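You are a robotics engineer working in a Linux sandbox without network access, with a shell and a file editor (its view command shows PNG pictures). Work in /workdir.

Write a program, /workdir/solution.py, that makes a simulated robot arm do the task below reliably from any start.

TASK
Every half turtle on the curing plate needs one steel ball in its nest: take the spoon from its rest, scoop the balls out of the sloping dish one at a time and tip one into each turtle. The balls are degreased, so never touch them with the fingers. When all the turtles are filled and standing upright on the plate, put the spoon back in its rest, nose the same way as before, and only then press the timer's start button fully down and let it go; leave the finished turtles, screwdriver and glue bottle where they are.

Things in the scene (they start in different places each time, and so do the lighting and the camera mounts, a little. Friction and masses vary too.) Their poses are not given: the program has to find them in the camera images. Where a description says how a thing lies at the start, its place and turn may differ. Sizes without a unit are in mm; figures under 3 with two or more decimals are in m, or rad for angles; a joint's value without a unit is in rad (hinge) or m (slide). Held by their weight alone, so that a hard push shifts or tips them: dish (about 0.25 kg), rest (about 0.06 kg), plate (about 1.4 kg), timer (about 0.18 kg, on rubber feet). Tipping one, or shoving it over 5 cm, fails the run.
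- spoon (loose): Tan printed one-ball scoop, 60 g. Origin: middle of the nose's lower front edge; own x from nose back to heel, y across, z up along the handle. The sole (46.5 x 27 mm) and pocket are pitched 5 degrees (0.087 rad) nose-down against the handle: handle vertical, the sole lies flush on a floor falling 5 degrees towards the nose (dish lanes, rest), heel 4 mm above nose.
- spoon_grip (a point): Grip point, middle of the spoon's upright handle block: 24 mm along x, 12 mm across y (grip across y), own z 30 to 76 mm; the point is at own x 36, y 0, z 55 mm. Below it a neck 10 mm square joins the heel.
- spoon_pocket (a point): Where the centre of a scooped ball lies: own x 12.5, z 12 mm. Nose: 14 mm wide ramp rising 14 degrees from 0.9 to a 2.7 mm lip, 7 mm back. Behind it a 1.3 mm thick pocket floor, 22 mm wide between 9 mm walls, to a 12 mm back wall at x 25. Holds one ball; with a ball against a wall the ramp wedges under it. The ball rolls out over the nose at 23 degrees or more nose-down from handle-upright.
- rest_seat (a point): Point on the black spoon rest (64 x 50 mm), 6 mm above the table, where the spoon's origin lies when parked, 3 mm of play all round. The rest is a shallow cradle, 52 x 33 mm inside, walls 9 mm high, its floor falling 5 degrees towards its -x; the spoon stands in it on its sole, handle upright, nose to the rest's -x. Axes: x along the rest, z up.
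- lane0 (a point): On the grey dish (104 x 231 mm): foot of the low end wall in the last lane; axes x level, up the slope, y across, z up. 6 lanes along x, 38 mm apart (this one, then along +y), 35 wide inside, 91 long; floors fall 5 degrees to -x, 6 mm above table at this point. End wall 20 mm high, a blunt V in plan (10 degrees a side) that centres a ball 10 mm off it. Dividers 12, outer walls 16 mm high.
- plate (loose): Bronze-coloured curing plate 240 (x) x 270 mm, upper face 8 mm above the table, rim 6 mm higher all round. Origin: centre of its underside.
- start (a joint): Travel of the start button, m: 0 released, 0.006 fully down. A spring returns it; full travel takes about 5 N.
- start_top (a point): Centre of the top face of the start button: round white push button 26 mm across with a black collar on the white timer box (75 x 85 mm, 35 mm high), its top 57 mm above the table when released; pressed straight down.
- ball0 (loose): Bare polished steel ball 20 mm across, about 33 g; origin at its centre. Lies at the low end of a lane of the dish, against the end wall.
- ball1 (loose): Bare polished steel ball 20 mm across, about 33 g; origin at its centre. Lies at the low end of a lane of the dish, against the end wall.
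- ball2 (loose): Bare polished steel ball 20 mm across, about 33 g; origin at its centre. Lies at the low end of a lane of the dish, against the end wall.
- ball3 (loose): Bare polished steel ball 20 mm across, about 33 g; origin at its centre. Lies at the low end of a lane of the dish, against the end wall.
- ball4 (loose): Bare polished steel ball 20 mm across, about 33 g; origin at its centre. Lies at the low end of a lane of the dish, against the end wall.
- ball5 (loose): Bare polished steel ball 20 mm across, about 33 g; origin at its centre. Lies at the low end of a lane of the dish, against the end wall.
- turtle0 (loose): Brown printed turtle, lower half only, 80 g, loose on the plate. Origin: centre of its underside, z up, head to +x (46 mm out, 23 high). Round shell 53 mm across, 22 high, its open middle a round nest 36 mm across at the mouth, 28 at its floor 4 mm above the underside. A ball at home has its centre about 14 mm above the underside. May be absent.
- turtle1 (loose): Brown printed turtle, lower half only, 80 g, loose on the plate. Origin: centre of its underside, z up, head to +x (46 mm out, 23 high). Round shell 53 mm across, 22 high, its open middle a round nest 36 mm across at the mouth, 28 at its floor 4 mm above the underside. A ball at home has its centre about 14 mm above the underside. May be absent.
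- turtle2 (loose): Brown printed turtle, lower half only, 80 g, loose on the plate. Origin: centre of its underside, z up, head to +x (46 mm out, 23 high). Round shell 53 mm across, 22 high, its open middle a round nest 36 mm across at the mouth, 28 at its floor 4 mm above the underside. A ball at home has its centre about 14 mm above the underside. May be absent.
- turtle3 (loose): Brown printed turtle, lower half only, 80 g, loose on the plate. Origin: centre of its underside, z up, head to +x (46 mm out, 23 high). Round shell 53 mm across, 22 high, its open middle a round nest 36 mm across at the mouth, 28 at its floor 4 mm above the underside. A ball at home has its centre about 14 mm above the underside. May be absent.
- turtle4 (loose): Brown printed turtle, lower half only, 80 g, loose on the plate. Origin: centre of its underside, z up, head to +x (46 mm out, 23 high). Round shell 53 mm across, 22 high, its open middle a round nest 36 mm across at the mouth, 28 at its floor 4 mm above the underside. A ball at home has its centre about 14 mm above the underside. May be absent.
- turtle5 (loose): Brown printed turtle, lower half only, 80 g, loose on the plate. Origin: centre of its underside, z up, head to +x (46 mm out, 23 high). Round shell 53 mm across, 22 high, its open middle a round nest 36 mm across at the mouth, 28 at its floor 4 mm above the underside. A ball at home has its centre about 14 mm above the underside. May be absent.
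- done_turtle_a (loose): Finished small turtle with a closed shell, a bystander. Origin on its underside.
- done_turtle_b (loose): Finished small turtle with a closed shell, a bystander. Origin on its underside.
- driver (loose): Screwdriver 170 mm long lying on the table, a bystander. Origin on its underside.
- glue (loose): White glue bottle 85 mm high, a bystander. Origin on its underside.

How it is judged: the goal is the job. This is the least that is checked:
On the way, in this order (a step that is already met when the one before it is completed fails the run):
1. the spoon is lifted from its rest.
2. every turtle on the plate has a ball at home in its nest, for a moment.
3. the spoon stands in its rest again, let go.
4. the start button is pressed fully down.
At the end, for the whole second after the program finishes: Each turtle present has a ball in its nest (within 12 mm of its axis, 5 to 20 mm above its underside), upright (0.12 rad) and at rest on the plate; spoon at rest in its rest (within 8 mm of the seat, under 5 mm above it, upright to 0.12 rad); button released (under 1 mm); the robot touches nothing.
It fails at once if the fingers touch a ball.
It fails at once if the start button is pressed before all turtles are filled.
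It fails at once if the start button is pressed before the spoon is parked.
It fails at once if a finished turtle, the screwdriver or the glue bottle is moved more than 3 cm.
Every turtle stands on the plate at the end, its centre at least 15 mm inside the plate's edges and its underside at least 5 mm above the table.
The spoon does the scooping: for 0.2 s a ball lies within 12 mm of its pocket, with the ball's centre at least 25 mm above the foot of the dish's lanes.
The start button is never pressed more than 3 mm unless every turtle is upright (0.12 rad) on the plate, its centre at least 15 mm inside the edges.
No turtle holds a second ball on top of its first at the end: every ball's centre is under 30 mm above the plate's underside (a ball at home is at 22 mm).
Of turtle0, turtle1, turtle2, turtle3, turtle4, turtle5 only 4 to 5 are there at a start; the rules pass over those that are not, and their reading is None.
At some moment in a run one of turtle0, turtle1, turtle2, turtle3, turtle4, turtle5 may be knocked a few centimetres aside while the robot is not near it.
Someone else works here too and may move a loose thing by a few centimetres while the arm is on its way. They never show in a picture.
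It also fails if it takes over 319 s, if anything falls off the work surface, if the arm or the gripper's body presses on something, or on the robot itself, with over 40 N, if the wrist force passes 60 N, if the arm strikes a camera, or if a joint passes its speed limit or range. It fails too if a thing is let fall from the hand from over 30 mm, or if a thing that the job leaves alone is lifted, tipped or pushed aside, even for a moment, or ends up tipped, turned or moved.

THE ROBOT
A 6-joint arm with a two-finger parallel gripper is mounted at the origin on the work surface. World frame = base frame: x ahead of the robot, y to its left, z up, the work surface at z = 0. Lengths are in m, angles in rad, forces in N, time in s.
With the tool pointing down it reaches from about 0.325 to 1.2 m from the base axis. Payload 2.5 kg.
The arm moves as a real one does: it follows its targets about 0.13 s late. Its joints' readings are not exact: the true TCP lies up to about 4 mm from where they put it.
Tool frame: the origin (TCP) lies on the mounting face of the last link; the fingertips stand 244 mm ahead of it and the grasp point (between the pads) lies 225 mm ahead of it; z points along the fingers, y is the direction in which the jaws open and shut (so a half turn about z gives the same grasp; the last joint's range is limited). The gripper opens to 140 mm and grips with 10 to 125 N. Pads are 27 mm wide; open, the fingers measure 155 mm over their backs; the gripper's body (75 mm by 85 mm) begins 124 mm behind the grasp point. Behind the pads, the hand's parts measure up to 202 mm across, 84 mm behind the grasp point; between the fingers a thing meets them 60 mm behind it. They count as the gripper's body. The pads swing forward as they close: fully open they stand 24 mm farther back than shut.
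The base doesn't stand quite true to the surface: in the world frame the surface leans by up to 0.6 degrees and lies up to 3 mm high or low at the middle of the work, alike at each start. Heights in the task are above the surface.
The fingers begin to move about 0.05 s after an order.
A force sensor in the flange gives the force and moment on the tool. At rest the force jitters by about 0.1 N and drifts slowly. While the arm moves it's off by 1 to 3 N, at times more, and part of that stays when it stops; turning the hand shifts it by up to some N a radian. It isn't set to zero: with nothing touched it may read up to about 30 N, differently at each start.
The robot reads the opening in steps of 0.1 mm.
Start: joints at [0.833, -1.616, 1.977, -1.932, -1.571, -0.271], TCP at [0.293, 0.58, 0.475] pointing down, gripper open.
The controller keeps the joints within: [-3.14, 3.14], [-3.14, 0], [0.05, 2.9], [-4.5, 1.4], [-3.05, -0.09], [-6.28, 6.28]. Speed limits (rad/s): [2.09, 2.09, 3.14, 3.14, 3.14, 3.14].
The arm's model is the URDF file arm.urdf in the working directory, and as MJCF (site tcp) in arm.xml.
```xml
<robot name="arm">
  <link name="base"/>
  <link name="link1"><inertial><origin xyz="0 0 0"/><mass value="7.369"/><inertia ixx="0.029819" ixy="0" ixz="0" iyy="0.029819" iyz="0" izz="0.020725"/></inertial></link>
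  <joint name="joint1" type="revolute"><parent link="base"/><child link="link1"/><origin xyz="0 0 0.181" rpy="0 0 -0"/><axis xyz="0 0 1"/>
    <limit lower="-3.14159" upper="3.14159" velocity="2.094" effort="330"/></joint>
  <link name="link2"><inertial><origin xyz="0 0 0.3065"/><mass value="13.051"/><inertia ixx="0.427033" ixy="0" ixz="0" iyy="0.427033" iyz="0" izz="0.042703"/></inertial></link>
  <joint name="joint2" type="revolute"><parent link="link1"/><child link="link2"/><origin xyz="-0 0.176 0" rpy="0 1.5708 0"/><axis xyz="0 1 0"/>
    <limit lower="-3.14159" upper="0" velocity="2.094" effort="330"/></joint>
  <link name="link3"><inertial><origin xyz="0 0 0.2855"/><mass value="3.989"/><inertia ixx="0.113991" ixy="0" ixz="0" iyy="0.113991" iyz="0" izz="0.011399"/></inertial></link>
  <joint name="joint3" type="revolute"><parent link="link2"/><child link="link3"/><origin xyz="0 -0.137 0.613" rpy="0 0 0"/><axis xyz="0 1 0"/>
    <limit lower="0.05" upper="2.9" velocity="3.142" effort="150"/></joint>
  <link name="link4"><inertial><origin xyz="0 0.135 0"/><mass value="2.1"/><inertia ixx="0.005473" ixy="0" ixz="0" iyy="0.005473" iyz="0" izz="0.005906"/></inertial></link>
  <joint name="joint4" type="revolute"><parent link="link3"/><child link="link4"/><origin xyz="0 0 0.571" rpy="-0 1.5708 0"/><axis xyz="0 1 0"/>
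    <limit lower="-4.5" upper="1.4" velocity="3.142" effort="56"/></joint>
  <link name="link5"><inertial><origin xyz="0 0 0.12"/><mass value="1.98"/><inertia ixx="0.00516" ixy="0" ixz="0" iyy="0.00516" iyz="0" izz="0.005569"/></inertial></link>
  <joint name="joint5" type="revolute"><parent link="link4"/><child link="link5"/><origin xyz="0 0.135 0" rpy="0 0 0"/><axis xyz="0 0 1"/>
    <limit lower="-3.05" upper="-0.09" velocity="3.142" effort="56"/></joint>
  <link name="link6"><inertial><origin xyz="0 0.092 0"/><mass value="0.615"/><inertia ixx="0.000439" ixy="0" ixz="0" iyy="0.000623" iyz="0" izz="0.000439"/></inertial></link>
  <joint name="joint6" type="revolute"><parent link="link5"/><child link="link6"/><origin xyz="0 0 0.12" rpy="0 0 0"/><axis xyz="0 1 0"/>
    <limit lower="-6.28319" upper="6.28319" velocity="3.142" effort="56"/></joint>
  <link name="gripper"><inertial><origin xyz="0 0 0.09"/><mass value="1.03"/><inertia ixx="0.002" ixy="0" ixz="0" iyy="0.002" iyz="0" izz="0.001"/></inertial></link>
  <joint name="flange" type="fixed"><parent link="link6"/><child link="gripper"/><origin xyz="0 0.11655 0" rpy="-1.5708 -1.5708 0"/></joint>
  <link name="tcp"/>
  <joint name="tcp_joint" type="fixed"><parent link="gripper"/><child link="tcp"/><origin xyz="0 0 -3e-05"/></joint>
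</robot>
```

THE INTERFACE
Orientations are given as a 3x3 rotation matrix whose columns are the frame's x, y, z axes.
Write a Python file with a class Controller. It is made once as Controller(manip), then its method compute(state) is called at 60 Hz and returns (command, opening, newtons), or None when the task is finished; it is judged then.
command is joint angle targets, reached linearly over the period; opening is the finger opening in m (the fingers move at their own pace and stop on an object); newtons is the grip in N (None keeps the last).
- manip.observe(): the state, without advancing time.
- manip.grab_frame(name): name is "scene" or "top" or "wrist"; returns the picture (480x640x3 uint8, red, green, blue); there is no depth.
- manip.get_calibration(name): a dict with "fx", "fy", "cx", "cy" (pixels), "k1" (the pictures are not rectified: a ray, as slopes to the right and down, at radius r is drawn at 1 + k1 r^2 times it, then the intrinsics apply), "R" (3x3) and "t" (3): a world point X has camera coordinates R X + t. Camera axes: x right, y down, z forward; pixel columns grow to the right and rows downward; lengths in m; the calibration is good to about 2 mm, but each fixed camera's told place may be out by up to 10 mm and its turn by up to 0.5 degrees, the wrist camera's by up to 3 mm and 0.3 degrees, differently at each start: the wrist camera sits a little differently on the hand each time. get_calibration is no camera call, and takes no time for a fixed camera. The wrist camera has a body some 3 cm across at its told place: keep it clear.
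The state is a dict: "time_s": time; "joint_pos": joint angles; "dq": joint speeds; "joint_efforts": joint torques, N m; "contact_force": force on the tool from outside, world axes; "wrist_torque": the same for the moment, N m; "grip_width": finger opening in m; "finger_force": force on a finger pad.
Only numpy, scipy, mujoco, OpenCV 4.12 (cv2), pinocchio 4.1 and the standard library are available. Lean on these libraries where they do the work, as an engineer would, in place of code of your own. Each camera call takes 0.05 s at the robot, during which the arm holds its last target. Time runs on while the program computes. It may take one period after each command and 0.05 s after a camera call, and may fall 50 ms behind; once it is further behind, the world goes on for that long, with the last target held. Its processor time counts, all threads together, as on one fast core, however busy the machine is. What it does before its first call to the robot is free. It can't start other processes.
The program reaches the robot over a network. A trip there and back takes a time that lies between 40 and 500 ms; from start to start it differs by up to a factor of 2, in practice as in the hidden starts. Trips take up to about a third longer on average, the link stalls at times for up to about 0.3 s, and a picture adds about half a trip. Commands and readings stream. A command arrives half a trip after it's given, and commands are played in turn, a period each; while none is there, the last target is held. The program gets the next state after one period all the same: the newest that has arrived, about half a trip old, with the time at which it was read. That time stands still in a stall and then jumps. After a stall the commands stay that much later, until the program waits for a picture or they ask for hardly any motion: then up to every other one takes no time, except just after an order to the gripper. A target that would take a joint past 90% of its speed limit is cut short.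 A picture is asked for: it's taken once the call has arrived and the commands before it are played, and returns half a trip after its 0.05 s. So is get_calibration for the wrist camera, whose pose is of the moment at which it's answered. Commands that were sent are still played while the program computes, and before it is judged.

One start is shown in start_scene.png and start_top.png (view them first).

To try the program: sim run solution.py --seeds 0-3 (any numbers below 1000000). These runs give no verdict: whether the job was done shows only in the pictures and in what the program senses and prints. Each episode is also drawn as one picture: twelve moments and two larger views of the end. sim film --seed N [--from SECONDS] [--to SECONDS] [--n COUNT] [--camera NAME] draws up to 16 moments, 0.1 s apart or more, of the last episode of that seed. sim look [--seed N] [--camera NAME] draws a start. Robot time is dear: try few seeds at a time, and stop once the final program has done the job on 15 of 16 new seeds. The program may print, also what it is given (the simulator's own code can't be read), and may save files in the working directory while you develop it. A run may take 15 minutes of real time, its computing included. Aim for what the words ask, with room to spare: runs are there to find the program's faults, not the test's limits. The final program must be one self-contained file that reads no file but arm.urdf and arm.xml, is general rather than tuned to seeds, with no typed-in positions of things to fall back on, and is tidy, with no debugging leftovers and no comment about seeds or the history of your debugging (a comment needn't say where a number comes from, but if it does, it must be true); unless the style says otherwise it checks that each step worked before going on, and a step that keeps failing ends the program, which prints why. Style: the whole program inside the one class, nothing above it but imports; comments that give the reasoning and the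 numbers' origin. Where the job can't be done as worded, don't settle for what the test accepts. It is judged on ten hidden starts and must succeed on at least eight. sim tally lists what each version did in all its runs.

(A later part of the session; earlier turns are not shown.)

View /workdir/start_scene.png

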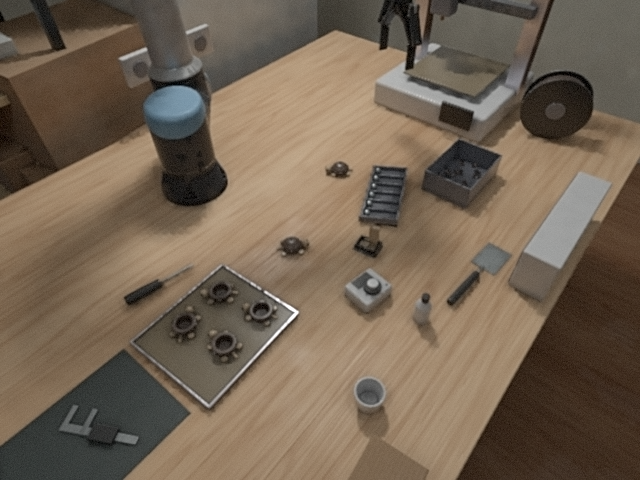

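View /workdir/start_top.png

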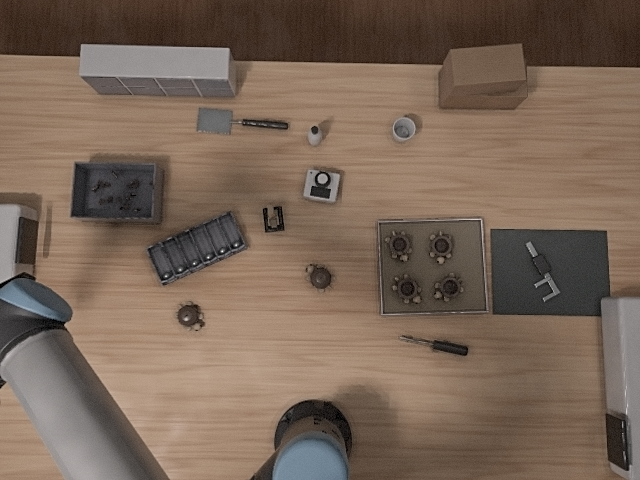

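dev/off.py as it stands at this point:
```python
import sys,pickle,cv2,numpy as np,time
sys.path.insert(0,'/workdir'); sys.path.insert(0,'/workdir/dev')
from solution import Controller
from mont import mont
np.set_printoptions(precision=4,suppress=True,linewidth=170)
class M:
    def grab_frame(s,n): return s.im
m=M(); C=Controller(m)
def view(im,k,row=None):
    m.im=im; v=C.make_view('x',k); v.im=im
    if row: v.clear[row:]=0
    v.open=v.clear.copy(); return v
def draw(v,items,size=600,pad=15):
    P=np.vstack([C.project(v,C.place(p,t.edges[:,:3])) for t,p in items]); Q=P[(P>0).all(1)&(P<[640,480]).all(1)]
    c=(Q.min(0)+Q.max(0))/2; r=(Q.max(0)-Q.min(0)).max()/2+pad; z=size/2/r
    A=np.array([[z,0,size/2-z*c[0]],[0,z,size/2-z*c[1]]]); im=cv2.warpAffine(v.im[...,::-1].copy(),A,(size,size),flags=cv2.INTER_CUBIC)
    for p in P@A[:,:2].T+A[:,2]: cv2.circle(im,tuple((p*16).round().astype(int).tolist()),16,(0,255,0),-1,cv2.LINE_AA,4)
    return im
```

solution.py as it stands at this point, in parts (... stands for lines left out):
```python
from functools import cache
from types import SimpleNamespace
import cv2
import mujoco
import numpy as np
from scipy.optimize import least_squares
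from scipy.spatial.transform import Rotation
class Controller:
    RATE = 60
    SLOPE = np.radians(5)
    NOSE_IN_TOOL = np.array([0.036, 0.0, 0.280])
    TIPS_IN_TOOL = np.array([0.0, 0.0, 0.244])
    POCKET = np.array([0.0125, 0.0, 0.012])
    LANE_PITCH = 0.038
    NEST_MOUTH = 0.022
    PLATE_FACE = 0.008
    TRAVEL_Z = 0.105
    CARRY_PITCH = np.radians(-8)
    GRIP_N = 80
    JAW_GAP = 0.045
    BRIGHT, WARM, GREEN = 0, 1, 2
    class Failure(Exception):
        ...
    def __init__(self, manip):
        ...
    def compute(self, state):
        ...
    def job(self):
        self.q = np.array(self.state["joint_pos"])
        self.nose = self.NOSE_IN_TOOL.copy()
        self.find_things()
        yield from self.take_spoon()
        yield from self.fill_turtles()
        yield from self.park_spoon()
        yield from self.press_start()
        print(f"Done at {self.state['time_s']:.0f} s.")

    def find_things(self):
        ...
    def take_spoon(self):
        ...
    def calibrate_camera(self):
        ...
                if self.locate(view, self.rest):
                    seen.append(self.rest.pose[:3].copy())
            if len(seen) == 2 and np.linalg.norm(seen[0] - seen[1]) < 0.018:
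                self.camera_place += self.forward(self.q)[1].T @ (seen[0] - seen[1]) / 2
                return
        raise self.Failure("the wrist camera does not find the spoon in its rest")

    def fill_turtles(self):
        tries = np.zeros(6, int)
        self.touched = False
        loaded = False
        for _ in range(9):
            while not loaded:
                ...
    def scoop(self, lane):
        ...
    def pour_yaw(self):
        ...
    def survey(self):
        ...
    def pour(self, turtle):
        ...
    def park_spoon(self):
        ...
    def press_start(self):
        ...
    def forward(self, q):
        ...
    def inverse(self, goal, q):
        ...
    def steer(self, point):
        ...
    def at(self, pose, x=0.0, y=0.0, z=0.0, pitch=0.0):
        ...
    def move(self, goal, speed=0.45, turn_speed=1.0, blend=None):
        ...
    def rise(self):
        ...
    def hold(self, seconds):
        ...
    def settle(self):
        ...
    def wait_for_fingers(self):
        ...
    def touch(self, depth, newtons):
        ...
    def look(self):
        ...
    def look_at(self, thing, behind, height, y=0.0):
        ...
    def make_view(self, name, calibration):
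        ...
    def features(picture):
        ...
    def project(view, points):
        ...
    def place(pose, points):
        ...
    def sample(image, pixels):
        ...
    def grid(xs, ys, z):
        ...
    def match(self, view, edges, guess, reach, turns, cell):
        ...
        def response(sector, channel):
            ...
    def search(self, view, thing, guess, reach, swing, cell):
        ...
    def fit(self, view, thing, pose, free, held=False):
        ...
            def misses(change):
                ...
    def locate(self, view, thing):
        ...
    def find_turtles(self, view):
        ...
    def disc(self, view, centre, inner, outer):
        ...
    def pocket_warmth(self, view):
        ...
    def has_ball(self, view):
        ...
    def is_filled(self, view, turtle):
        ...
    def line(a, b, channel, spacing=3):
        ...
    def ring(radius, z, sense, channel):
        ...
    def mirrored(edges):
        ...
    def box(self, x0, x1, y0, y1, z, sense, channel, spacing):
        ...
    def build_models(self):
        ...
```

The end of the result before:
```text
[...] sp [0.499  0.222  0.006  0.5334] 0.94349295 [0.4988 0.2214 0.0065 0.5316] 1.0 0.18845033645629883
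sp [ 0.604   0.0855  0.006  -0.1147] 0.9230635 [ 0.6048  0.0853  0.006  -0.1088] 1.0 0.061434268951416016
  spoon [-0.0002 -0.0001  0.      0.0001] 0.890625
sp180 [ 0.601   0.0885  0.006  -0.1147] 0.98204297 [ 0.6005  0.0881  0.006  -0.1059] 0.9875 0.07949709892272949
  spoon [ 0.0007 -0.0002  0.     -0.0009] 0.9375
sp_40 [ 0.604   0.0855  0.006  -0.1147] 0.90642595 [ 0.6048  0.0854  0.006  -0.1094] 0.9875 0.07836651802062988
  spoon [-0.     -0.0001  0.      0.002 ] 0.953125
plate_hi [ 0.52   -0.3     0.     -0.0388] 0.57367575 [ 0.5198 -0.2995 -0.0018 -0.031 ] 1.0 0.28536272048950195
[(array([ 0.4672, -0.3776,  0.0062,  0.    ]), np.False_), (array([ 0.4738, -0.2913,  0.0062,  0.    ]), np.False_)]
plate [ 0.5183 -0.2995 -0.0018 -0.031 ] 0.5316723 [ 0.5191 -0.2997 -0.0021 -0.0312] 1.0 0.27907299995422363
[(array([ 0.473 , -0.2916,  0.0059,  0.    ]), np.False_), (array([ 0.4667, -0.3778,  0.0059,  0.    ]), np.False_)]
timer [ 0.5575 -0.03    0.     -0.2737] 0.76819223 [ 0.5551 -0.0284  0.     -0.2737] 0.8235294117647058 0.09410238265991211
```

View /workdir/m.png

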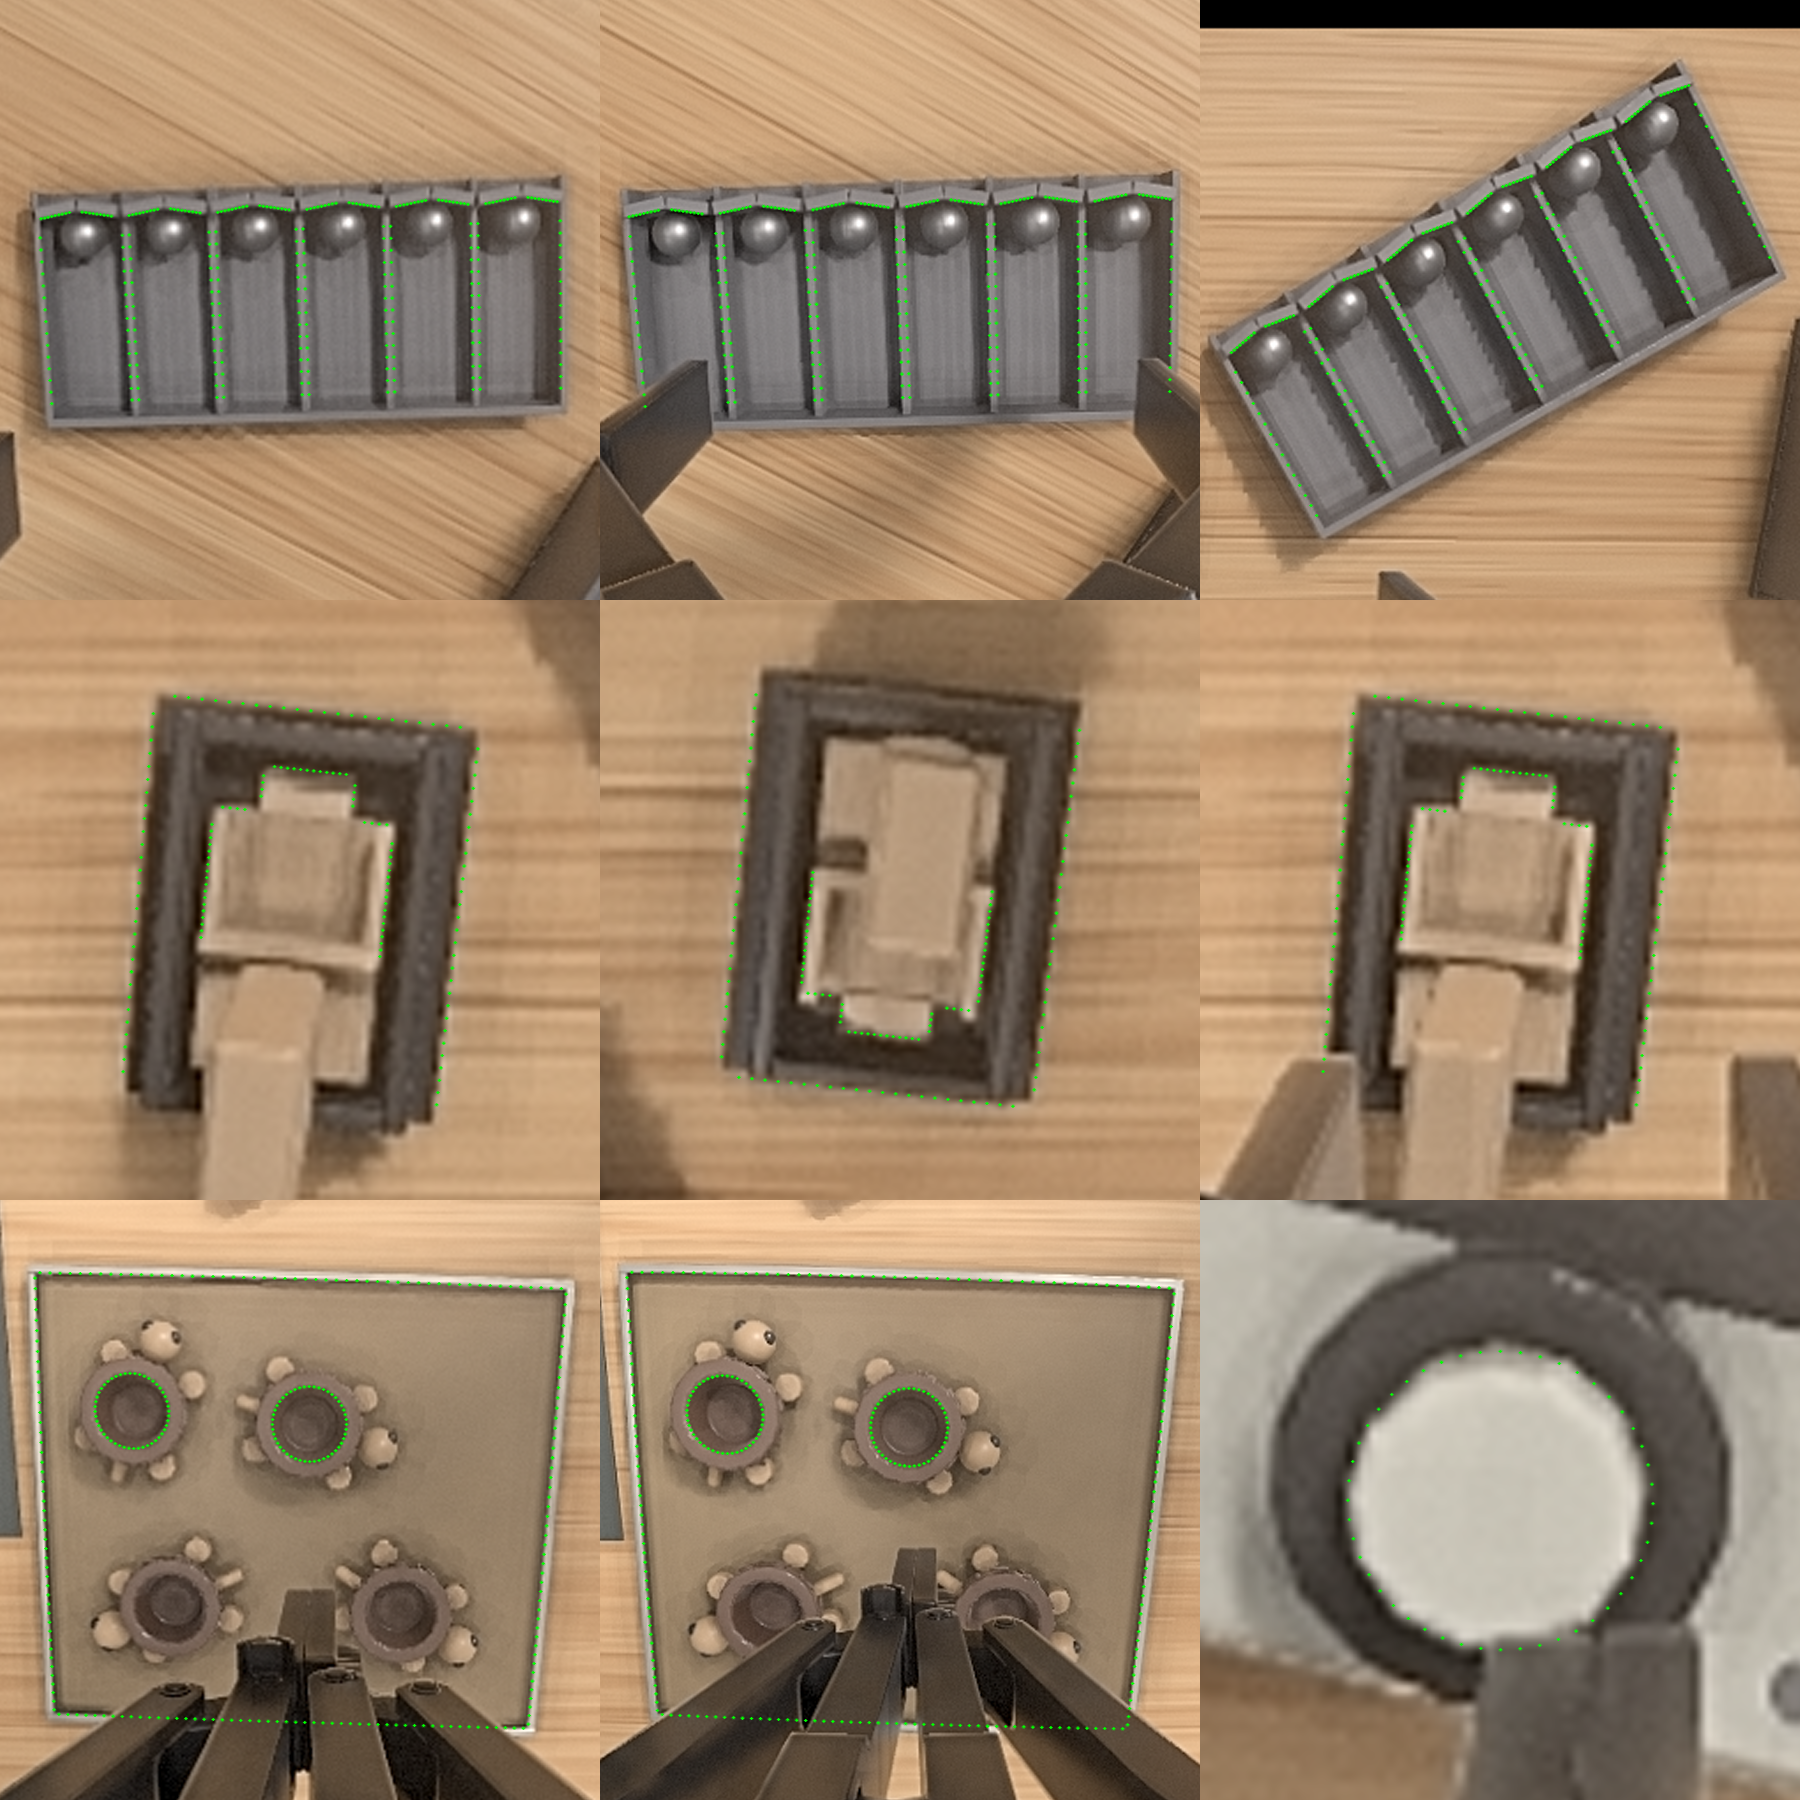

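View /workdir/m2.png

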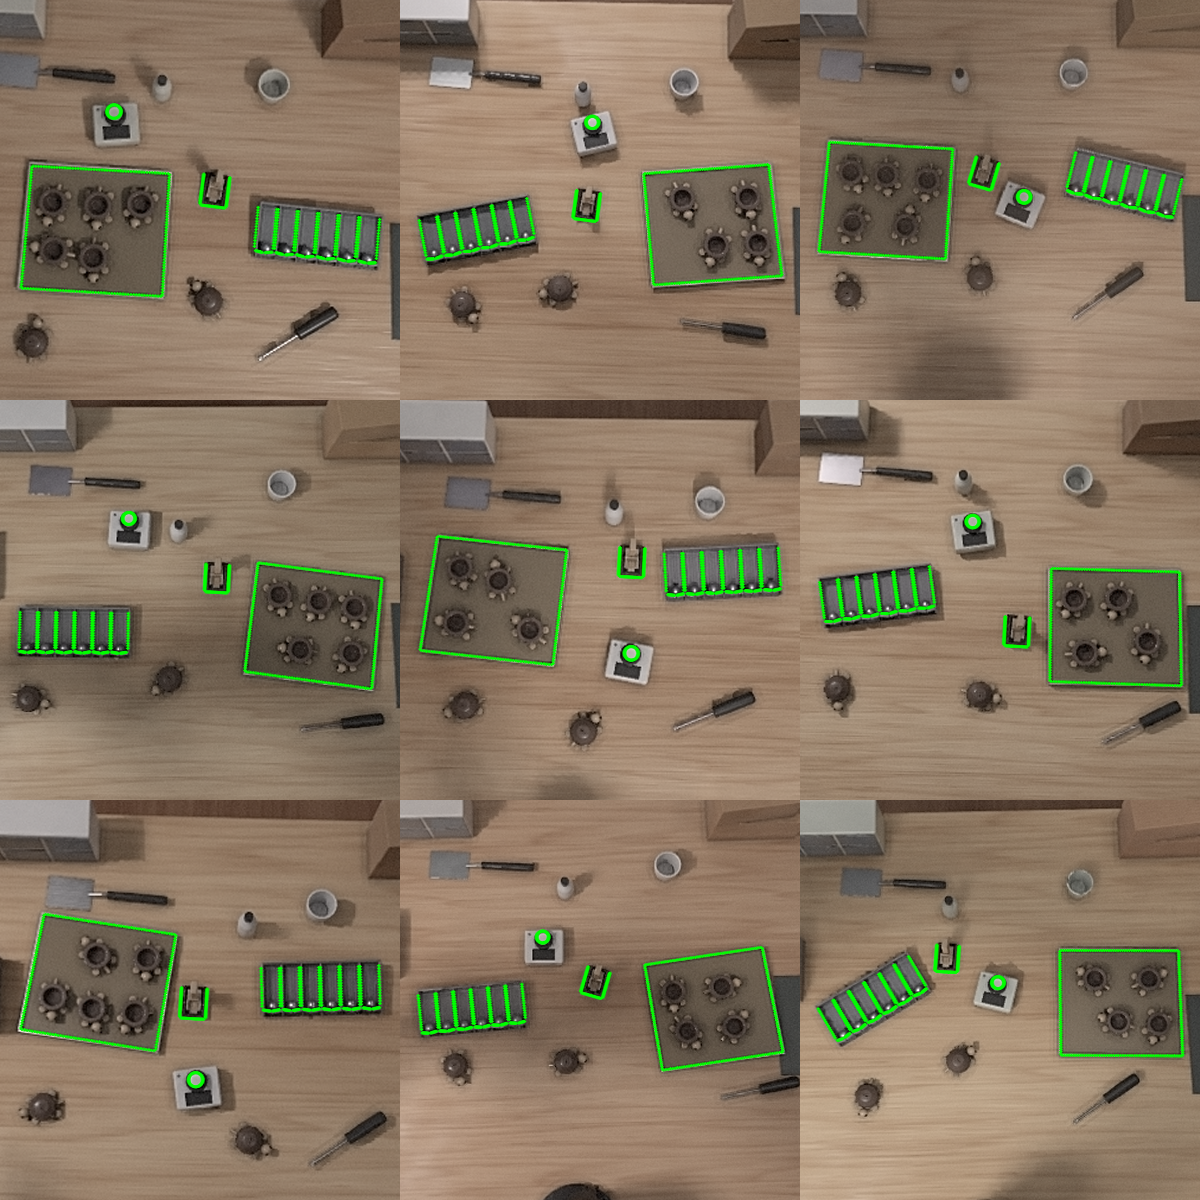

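```bash
cd /workdir; cat > dev/wrap.py <<'E'


import pickle, sys, os
Plain = Controller
class Controller(Plain):
    LIMIT = __LIMIT__
    def __init__(s, m):
        np.set_printoptions(precision=4, suppress=True, linewidth=170)
        s.views=[]; s.log=[]; s.notes=[]
        outer=s
        class P:
            def grab_frame(_,n): outer.im=m.grab_frame(n); return outer.im
            def __getattr__(_,a): return getattr(m,a)
        Plain.__init__(s, P()); s.id='%.3f'%m.get_calibration('top')['fx']
    def note(s,*a): s.notes.append('%6.1f '%s.state['time_s']+' '.join(str(round(float(x),4)) if isinstance(x,(float,np.floating)) else str(x) for x in a))
    def make_view(s,n,c):
        v=Plain.make_view(s,n,c); v.im=s.im; v.items=[]; v.time=s.state['time_s']; v.goal=s.goal.copy(); v.nose=s.nose.copy()
        f=sys._getframe(1); names=[]
        while f and f.f_code.co_name!='job': names.append(f.f_code.co_name); f=f.f_back
        v.tag=names[-2] if names[-1]=='fill_turtles' else names[-1]; s.views.append(v); s.note('VIEW',len(s.views)-1,v.tag,'nose',s.nose*1e3); return v
    def nm(s,t): return [k for k,v in s.__dict__.items() if v is t][0]
    def search(s,v,t,*a):
        r=Plain.search(s,v,t,*a); s.note('  search',s.nm(t),*r); return r
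    def fit(s,v,t,*a,**k):
        r=Plain.fit(s,v,t,*a,**k); s.note('  fit',s.nm(t),*r); v.items.append((s.nm(t),r[0].copy(),r[1])); return r
    def touch(s,*a,**k):
        z=s.goal[2]; r=yield from Plain.touch(s,*a,**k); s.note('TOUCH from',z,'->',r); return r
    def has_ball(s,v):
        r=Plain.has_ball(s,v); s.note('  ball',r,s.pocket_warmth(v),s.bare_pocket); return r
    def is_filled(s,v,t):
        r=Plain.is_filled(s,v,t); s.note('  filled',r,t); return r
    def compute(s,st):
        try: r=Plain.compute(s,st) if st['time_s']<s.LIMIT else None
        except Exception:
            import traceback; traceback.print_exc(file=sys.stdout); r=None
        s.log.append(np.r_[st['time_s'],s.goal,s.q,st['joint_pos'],st['contact_force'],st['wrist_torque'],st['grip_width'],s.nose])
        if r is None:
            for v in s.views: v.features=None; v.clear=v.clear.astype('u1'); v.open=getattr(v,'open',v.clear).astype('u1')
            pickle.dump((s.views,np.array(s.log)),open(f'd/{s.id}.pk','wb')); open(f'd/{s.id}.txt','w').write('\n'.join(s.notes)+'\n'); print('log',s.id)
        return r
E
cat > dev/go.sh <<'E'
cd /workdir; (cat solution.py; sed "s/__LIMIT__/${2:-999}/" dev/wrap.py) > dev/logged.py; time sim run dev/logged.py --seeds $1
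E
cat > dev/show.py <<'E'
from off import *
V,L=pickle.load(open(f'd/{sys.argv[1]}.pk','rb'))
out=[]
for i in eval(sys.argv[2]):
    v=V[i]; im=v.im[...,::-1].copy()
    z=float(sys.argv[3]) if len(sys.argv)>3 else 1
    A=np.array([[z,0,320-z*310],[0,z,240-z*(200 if z>1 else 240)]]); im=cv2.warpAffine(im,A,(640,480),flags=cv2.INTER_CUBIC)
    for n,p,su in v.items:
        for q in C.project(v,C.place(p,getattr(C,n).edges[:,:3]))@A[:,:2].T+A[:,2]: cv2.circle(im,tuple((q*16).round().astype(int).tolist()),8,(0,255,0),-1,cv2.LINE_AA,4)
    out.append(cv2.putText(im,f'{i} {v.tag} {v.time:.0f}',(5,470),0,.7,(0,0,255),2))
mont(out,'m.png')
E
bash dev/go.sh 1 75; cat d/505.999.txt
```

```text
seed 1: ran (76.55 s, 1.1 s of it while the program computed)
  peaks (forces smoothed over 0.04 s; joint_speed as a share of its limit): {'wrist_N': 12.08, 'joint_speed': 0.6}; upsets: ['turtle4 knocked at 38.8 s']
  printed:
    log 505.999
seed 1 drawn, picture: /workdir/pics/film_3_1.png
1 run
   0.0 VIEW 0 find_things nose [ 36.   0. 280.]
   0.0   search dish [0.487  0.234  0.006  0.5182] 0.8333
   0.0   search rest [ 0.592   0.096   0.006  -0.0765] 0.9249
   0.0   search plate [ 0.505  -0.285   0.     -0.0258] 0.9399
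   0.0   search timer [ 0.547  -0.018   0.     -0.2737] 0.9439
   4.3 VIEW 1 take_spoon nose [ 36.   0. 280.]
   4.3   search rest [ 0.601   0.0885  0.006  -0.1147] 0.9811
   4.3   fit rest [ 0.6006  0.0887  0.006  -0.103 ] 0.9625
   8.2 VIEW 2 take_spoon nose [ 36.   0. 280.]
   8.2   search rest [ 0.6036  0.0857  0.006  -0.1413] 0.8372
   8.2   fit rest [ 0.6045  0.0854  0.006  -0.1042] 1.0
   9.4 VIEW 3 take_spoon nose [ 36.   0. 280.]
   9.4   search rest [ 0.603   0.0869  0.006  -0.1042] 0.9424
   9.4   fit rest [ 0.6035  0.0866  0.006  -0.1025] 1.0
   9.4   fit spoon [ 0.6052  0.0864  0.006  -0.1111] 0.875
  13.8 VIEW 4 scoop nose [ 36.   0. 280.]
  13.8   search dish [0.496  0.2235 0.006  0.5487] 0.9189
  13.8   fit dish [0.4955 0.2237 0.0053 0.5331] 0.9645
  20.4 TOUCH from 0.0169 -> 0.0087
  20.9 VIEW 5 scoop nose [ 36.   0. 280.]
  20.9   fit dish [0.4958 0.2225 0.0063 0.5317] 0.9845
  20.9   fit held_spoon [0.5666 0.1532 0.0091 0.5331] 0.65
  25.3 VIEW 6 scoop nose [ 39.4949  -1.8428 279.8378]
  25.3   ball True 0.2155 0.5616
  29.3 VIEW 7 survey nose [ 39.4949  -1.8428 279.8378]
  29.3   search plate [ 0.5185 -0.3     0.     -0.0388] 0.8774
  29.3   fit plate [ 0.519  -0.2996 -0.0009 -0.0319] 1.0
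  29.3   fit turtle [ 0.5695 -0.245   0.0071  0.    ] 0.9792
  29.3   fit turtle [ 0.5661 -0.363   0.0071  0.    ] 0.9375
  29.3   fit turtle [ 0.4735 -0.2912  0.0071  0.    ] 1.0
  29.3   fit turtle [ 0.467  -0.3774  0.0071  0.    ] 1.0
  29.3   filled False [ 0.5695 -0.245   0.0071  0.    ]
  29.3   filled False [ 0.5661 -0.363   0.0071  0.    ]
  29.3   filled False [ 0.4735 -0.2912  0.0071  0.    ]
  29.3   filled False [ 0.467  -0.3774  0.0071  0.    ]
  31.9 VIEW 8 pour nose [ 39.4949  -1.8428 279.8378]
  31.9   fit plate [ 0.517  -0.2988 -0.0011 -0.0324] 1.0
  31.9   search turtle [ 0.5675 -0.245   0.0069 -2.0943] 0.9491
  31.9   fit turtle [ 0.5673 -0.2442  0.0069 -2.0943] 0.7917
  31.9   filled False [ 0.5673 -0.2442  0.0069 -2.0943]
  31.9   ball True 0.1913 0.5616
  36.7 VIEW 9 pour nose [ 39.4949  -1.8428 279.8378]
  36.7   ball False 0.5554 0.5616
  40.8 VIEW 10 scoop nose [ 39.4949  -1.8428 279.8378]
  40.8   search dish [0.4958 0.224  0.0063 0.5317] 0.9219
  40.8   fit dish [0.4951 0.2238 0.005  0.533 ] 0.9964
  44.0 TOUCH from 0.0106 -> 0.0093
  44.6 VIEW 11 scoop nose [ 39.4949  -1.8428 279.8378]
  44.6   fit dish [0.4952 0.2229 0.0053 0.5318] 0.9845
  44.6   fit held_spoon [0.549  0.1899 0.0081 0.533 ] 0.7344
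  49.1 VIEW 12 scoop nose [ 39.3798  -1.4313 281.3775]
  49.1   ball True 0.2177 0.557
  53.1 VIEW 13 survey nose [ 39.3798  -1.4313 281.3775]
  53.1   search plate [ 0.519  -0.2996 -0.0009 -0.0319] 0.8919
  53.1   fit plate [ 0.519  -0.2994 -0.001  -0.0317] 1.0
  53.1   fit turtle [ 0.5697 -0.2439  0.007   0.    ] 1.0
  53.1   fit turtle [ 0.5305 -0.3078  0.007   0.    ] 0.9583
  53.1   fit turtle [ 0.4732 -0.2911  0.007   0.    ] 0.9583
  53.1   fit turtle [ 0.4669 -0.3773  0.007   0.    ] 0.9677
  53.1   filled True [ 0.5697 -0.2439  0.007   0.    ]
  53.1   filled False [ 0.5305 -0.3078  0.007   0.    ]
  53.1   filled False [ 0.4732 -0.2911  0.007   0.    ]
  53.1   filled False [ 0.4669 -0.3773  0.007   0.    ]
  55.6 VIEW 14 pour nose [ 39.3798  -1.4313 281.3775]
  55.6   fit plate [ 0.5176 -0.2992 -0.0009 -0.0329] 1.0
  55.6   search turtle [ 0.5285 -0.3088  0.0071 -2.094 ] 0.9433
  55.6   fit turtle [ 0.5291 -0.3079  0.0071 -2.094 ] 0.6458
  55.6   filled False [ 0.5291 -0.3079  0.0071 -2.094 ]
  55.6   ball True 0.1407 0.557
  60.4 VIEW 15 pour nose [ 39.3798  -1.4313 281.3775]
  60.4   ball False 0.5515 0.557
  64.3 VIEW 16 scoop nose [ 39.3798  -1.4313 281.3775]
  64.3   search dish [0.4952 0.2244 0.0053 0.5318] 0.9313
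  64.3   fit dish [0.4947 0.2237 0.0047 0.5328] 1.0
  67.9 TOUCH from 0.0103 -> 0.0079
  68.5 VIEW 17 scoop nose [ 39.3798  -1.4313 281.3775]
  68.5   fit dish [0.4949 0.2228 0.0049 0.5317] 0.9844
  68.5   fit held_spoon [0.5293 0.222  0.0077 0.5328] 0.9375
  73.0 VIEW 18 scoop nose [ 39.4643  -1.4841 281.9011]
  73.0   ball True 0.1742 0.5578

real	6m50.940s
user	0m0.072s
sys	0m0.035s
```

```bash
cd /workdir; python dev/show.py 505.999 "[3,5,6,8,9,11,13,15,17]" 3; cp m.png m2.png; cat > dev/pl.py <<'E'
from off import *
V,L=pickle.load(open(f'd/{sys.argv[1]}.pk','rb'))
rows=[]
for a,b in eval(sys.argv[2]):
    S=L[(L[:,0]>a)&(L[:,0]<b)]; im=np.full((400,1600,3),255,np.uint8)
    P=np.array([(lambda p,R:p+R@C.NOSE_IN_TOOL)(*C.forward(r[12:18])) for r in S])
    X=(S[:,0]-a)/(b-a)*1600
    for k in range(-5,15): cv2.line(im,(0,300-k*20),(1600,300-k*20),(200,200,200) if k else (0,0,0))
    for t in range(int(a),int(b)+1): x=int((t-a)/(b-a)*1600); cv2.line(im,(x,0),(x,400),(200,200,200)); cv2.putText(im,str(t),(x,395),0,.5,0)
    for y,c in zip(list((S[:,18:21]-S[:10,18:21].mean(0)).T)+[(P[:,2]-P[:,2].min())*1e3,(S[:,3]-P[:,2].min())*1e3],[(0,0,255),(0,160,0),(255,0,0),(0,0,0),(150,150,150)]):
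        cv2.polylines(im,[np.c_[X,300-20*y].astype(np.int32)],False,c)
    rows.append(im)
cv2.imwrite('m.png',np.vstack(rows))
E
python dev/pl.py 505.999 "[(15.5,26),(42,50),(66,74),(32,38)]"; uptime
```

View /workdir/m2.png

View /workdir/m.png

```text
 06:16:00 up 25 min,  0 users,  load average: 0.80, 0.92, 0.71
```

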